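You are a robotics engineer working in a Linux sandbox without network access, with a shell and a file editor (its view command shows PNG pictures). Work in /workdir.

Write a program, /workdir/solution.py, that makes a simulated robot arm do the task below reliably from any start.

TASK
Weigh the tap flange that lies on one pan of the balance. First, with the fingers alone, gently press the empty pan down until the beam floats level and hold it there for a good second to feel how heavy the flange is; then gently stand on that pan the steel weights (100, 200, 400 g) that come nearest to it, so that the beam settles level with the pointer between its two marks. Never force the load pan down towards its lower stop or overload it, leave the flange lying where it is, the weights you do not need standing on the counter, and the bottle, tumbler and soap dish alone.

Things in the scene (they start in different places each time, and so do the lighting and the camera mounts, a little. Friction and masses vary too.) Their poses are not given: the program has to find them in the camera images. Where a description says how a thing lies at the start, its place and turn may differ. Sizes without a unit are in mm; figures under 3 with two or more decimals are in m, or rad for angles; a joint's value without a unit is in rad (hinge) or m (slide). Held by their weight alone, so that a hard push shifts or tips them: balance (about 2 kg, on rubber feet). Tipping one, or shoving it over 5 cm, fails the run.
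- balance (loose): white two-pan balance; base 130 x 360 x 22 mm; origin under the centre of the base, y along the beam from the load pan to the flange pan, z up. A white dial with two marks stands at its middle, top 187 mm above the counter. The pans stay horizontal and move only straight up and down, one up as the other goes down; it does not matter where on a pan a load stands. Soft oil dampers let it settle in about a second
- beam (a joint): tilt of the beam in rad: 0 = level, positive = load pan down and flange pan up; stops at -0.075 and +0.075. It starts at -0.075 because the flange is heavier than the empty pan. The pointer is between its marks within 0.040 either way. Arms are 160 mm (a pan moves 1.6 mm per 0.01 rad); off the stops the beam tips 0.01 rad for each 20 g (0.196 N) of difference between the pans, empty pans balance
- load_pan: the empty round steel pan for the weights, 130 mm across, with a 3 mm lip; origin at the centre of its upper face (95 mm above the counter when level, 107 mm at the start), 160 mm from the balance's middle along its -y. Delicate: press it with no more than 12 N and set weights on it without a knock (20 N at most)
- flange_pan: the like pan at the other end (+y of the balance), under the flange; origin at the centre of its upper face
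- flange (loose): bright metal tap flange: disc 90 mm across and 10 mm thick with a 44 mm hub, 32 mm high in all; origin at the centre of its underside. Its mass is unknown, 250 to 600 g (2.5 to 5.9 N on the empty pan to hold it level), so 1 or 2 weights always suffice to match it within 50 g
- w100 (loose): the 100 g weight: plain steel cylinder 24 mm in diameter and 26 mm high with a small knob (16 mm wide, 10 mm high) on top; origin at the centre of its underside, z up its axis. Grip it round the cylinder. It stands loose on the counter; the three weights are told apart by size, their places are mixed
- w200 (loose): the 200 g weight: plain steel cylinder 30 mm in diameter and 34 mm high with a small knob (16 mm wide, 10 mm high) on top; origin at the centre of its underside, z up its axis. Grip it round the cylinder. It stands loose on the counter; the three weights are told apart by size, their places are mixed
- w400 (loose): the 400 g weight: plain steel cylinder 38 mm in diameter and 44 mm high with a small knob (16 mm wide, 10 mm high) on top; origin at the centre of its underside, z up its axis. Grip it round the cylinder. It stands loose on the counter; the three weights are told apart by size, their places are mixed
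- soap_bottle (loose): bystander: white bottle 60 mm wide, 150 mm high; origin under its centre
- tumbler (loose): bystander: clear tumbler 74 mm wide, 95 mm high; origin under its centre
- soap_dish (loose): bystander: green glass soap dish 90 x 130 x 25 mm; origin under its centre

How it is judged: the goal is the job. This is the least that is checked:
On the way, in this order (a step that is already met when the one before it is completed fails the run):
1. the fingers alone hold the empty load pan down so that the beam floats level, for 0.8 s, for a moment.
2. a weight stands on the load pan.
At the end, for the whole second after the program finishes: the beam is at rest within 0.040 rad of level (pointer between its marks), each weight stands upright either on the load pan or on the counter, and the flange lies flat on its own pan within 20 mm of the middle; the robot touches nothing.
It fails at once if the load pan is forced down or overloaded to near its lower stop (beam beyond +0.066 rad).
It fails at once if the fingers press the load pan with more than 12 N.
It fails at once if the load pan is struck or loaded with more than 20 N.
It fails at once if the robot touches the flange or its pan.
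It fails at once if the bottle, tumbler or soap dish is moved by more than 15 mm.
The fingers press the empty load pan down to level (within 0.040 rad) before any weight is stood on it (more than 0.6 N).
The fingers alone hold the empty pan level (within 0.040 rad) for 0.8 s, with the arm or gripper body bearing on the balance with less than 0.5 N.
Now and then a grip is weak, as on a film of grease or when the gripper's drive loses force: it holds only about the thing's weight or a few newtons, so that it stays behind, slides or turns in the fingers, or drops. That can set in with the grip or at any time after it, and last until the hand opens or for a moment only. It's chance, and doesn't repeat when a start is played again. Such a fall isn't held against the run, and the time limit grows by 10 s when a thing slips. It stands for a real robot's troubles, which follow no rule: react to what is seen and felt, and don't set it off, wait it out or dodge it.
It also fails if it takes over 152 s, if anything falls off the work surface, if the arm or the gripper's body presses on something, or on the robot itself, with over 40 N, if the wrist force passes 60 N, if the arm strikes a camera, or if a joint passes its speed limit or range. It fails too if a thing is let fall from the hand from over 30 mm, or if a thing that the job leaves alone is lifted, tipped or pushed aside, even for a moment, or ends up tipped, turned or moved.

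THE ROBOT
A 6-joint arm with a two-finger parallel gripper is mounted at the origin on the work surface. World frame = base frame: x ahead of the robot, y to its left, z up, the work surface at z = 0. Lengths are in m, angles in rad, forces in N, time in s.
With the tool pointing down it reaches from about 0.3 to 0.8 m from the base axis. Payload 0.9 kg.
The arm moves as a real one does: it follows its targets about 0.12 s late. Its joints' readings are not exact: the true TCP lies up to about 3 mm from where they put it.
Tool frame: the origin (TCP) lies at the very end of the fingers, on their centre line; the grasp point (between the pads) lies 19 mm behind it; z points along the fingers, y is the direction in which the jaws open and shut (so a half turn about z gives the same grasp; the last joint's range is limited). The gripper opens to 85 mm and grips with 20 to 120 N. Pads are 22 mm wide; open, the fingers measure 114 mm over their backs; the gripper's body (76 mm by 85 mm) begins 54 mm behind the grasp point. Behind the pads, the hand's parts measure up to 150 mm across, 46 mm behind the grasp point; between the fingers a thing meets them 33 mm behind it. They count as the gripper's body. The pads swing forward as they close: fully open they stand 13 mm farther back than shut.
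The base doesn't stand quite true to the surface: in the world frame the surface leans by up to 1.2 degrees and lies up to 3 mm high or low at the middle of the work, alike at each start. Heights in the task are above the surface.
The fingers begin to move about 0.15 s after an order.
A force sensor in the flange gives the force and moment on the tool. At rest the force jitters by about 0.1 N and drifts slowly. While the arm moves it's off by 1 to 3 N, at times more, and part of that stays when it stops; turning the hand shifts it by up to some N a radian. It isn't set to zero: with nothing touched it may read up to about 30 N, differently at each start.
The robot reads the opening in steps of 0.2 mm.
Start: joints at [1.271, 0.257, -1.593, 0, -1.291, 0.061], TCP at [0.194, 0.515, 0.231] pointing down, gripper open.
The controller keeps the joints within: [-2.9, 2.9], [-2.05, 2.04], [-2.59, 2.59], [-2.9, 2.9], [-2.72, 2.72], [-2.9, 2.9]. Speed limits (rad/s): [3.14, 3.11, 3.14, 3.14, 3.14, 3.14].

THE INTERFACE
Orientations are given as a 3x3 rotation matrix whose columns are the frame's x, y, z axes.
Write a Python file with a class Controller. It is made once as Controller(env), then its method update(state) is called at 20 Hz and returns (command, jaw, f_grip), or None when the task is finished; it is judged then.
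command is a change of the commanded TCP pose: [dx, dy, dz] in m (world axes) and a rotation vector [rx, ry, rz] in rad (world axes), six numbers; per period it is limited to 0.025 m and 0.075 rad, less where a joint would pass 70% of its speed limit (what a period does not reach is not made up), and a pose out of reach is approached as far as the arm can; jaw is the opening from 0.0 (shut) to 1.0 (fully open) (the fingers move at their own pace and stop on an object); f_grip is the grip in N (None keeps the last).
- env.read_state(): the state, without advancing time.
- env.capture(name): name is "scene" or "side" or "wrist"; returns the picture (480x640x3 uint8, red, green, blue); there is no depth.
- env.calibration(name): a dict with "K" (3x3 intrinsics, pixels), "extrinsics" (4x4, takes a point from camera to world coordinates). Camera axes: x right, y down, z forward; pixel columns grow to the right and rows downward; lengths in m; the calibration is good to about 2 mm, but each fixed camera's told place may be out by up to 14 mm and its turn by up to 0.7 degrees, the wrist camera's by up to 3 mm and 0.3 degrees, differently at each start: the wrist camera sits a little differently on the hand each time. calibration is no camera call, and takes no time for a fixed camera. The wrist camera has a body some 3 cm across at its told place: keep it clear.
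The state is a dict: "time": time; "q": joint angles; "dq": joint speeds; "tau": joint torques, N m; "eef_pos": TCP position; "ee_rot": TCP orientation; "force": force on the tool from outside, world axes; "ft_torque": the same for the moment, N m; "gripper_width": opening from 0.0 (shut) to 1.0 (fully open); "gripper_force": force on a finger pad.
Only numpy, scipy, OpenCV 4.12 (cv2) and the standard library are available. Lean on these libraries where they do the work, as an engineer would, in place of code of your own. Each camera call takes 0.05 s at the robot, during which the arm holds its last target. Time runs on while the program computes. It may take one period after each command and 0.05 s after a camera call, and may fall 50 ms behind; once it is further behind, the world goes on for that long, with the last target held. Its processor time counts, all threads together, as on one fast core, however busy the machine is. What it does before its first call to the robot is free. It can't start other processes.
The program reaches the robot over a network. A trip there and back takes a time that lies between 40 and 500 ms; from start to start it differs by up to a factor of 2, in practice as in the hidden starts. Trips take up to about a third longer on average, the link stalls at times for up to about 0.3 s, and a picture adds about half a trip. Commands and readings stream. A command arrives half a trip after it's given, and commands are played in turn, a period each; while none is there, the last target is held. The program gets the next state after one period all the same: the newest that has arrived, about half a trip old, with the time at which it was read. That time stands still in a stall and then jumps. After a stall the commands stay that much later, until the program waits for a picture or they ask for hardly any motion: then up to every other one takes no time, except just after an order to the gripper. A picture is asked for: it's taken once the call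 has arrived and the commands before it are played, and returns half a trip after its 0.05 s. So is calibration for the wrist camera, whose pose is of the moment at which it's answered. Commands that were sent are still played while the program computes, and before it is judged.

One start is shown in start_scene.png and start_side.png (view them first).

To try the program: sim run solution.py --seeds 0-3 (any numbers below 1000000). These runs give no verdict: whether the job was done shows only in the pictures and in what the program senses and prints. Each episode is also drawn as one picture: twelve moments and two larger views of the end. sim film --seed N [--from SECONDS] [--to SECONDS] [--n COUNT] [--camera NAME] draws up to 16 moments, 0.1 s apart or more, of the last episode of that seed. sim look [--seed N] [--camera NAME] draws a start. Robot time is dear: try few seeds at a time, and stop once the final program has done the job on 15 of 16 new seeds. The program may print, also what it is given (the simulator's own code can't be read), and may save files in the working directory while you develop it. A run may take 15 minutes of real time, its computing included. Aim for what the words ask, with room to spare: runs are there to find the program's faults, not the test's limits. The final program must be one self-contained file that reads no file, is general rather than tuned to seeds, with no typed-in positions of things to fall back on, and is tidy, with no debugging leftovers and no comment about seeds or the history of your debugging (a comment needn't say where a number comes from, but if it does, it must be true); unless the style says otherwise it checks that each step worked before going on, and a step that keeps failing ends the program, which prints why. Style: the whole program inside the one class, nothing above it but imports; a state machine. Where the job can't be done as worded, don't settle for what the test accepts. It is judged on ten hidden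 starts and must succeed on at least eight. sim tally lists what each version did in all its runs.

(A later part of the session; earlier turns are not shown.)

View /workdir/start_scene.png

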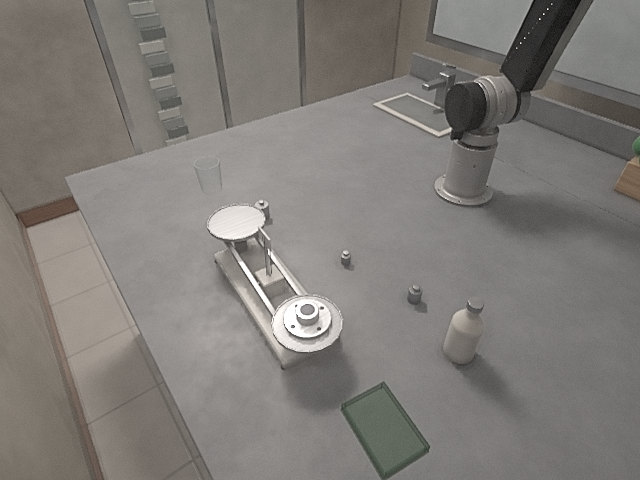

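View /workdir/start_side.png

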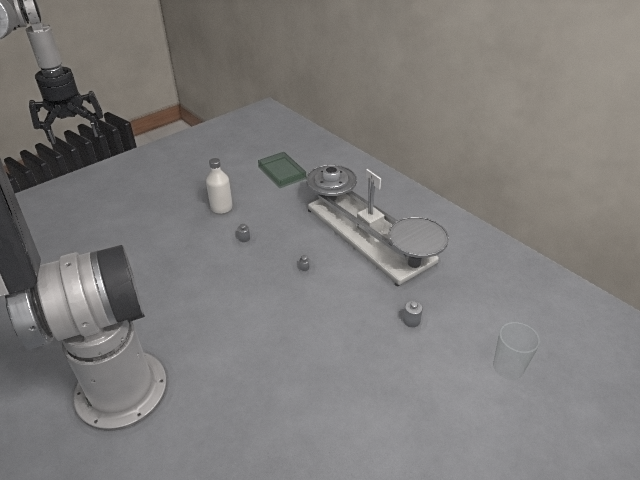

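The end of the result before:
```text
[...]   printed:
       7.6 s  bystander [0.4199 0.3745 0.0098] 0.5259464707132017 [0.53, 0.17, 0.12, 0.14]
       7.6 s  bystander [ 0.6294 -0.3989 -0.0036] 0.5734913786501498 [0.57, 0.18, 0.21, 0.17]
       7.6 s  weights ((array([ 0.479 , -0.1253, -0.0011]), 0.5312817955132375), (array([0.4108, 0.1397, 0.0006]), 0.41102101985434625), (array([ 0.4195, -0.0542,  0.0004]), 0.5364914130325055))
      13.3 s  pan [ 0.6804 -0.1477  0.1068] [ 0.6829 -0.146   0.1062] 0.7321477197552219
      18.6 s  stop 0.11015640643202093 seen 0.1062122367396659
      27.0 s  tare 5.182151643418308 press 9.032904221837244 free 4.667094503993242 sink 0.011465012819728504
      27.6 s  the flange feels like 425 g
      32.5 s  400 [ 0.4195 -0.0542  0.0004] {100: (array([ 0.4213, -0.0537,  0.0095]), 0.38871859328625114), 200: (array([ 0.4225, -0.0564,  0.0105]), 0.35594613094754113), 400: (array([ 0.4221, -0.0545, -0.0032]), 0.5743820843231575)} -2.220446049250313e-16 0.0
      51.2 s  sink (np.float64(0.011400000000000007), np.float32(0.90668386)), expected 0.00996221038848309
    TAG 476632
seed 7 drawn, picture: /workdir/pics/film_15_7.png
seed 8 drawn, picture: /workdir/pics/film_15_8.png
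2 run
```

View /workdir/pics/film_15_7.png

```bash
cd /workdir; python3 -c "import matplotlib; print(matplotlib.__version__)"; cat > plot.py <<'E'
import pickle,sys,cv2,numpy as np
tag=sys.argv[1]; D=pickle.load(open(f'd/r_{tag}.pkl','rb')); tr=D['tr']
t=np.array([s['time'] for s in tr]); t0,t1=(map(float,sys.argv[2:4]) if len(sys.argv)>2 else (0,t[-1]))
m=(t>=t0)&(t<=t1); W,H=1800,260
def panel(ys,label,lim=None):
    im=np.full((H,W,3),255,np.uint8); ys=[np.array(y)[m] for y in ys]
    lo,hi=lim or (min(y.min() for y in ys),max(y.max() for y in ys)); hi+=1e-6
    X=lambda v:((v-t0)/(t1-t0)*(W-70)+60); Y=lambda v:(H-15-(v-lo)/(hi-lo)*(H-30))
    for v in np.linspace(lo,hi,9):
        cv2.line(im,(60,int(Y(v))),(W,int(Y(v))),(225,)*3); cv2.putText(im,'%.1f'%v,(0,int(Y(v))+4),0,.4,(0,0,0))
    for v in np.arange(np.ceil(t0),t1,1 if t1-t0<40 else 5):
        cv2.line(im,(int(X(v)),0),(int(X(v)),H),(225,)*3); cv2.putText(im,'%d'%v,(int(X(v)),H-2),0,.4,(0,0,0))
    for y,c in zip(ys,[(0,0,220),(200,0,0),(0,150,0)]): cv2.polylines(im,[np.c_[X(t[m]),Y(y)].astype(np.int32)],False,c,1,cv2.LINE_AA)
    for i in range(1,len(tr)):
        if m[i] and tr[i]['name']!=tr[i-1]['name']: cv2.putText(im,'|'+tr[i]['name'],(int(X(t[i])),12),0,.4,(0,0,0))
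    cv2.putText(im,label,(70,35),0,.6,(0,0,0)); return im
f=np.array([s['force'] for s in tr]); f-=f[m][0]
cv2.imwrite('p.png',np.vstack([panel([f[:,2]],'fz'),panel([f[:,0],f[:,1]],'fxy'),panel([[s['eef_pos'][2]*1e3 for s in tr],[s['cmd'][2]*1e3 for s in tr]],'z'),panel([[s['gripper_width']*85 for s in tr],[s['opening']*1e3 for s in tr],[s['gripper_force'] for s in tr]],'jaw')]))
E
cat > shots.py <<'E'
import pickle,sys,cv2,numpy as np
D=pickle.load(open(f'd/r_{sys.argv[1]}.pkl','rb')); S=D['shots'][int(sys.argv[2]):int(sys.argv[3]) if len(sys.argv)>3 else None]
im=[cv2.putText(s['im'][...,::-1].copy(),'%s %.1f'%(s['name'],s['st']['time']),(5,470),0,.7,(0,255,255),2) for s in S]
while len(im)%3: im.append(im[0]*0)
cv2.imwrite('m.png',np.vstack([np.hstack(im[i:i+3]) for i in range(0,len(im),3)]))
E
python3 plot.py 090538; python3 shots.py 090538 3
```

View /workdir/p.png

View /workdir/m.png

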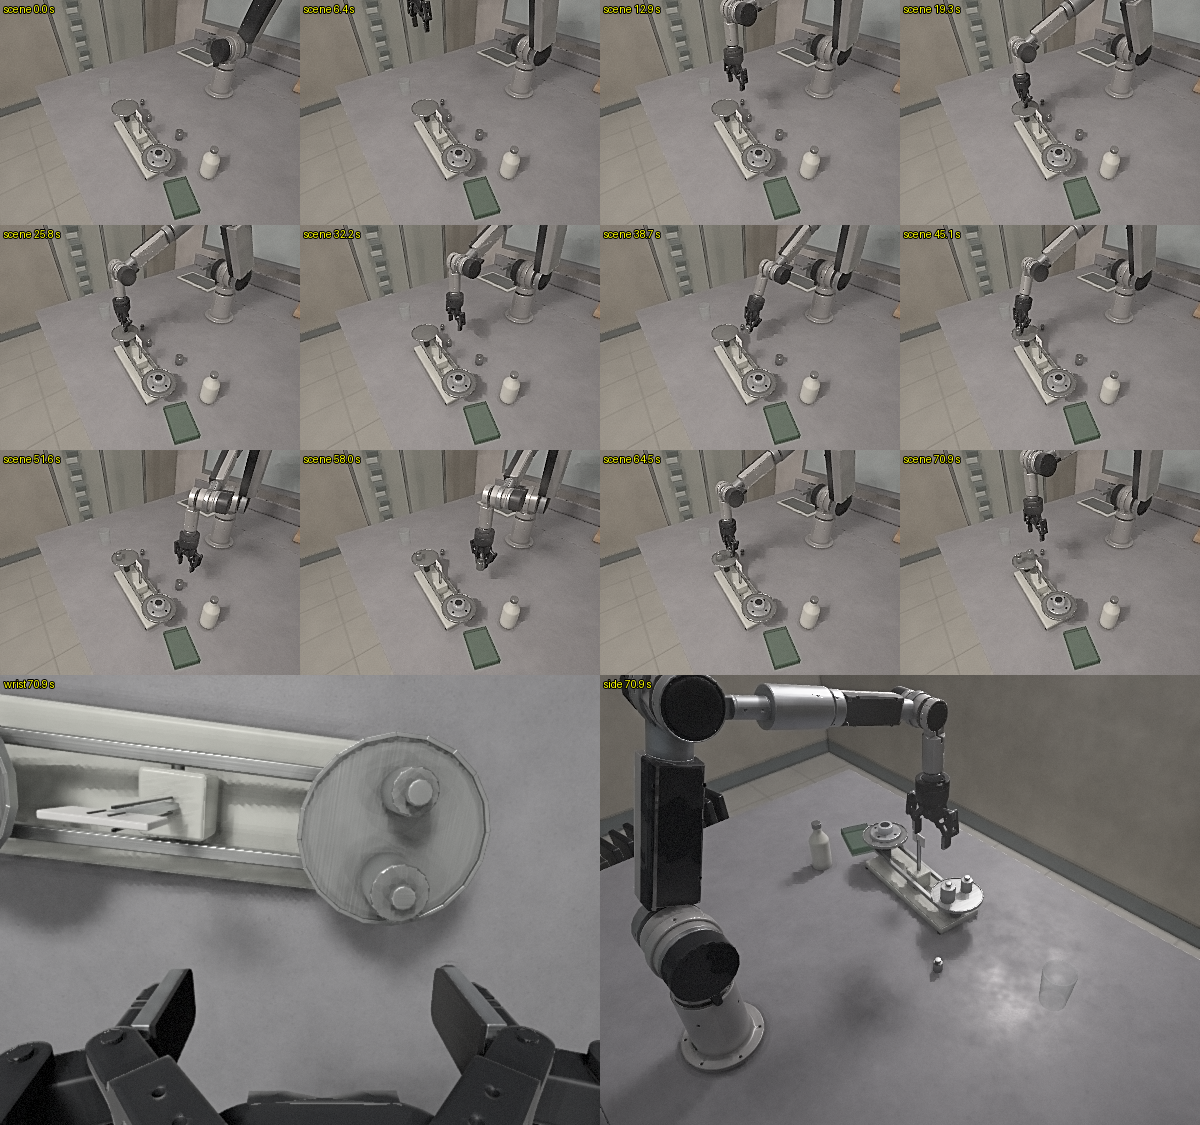

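```text
Traceback (most recent call last):
  File "<string>", line 1, in <module>
    import matplotlib; print(matplotlib.__version__)
    ^^^^^^^^^^^^^^^^^
ModuleNotFoundError: No module named 'matplotlib'
```

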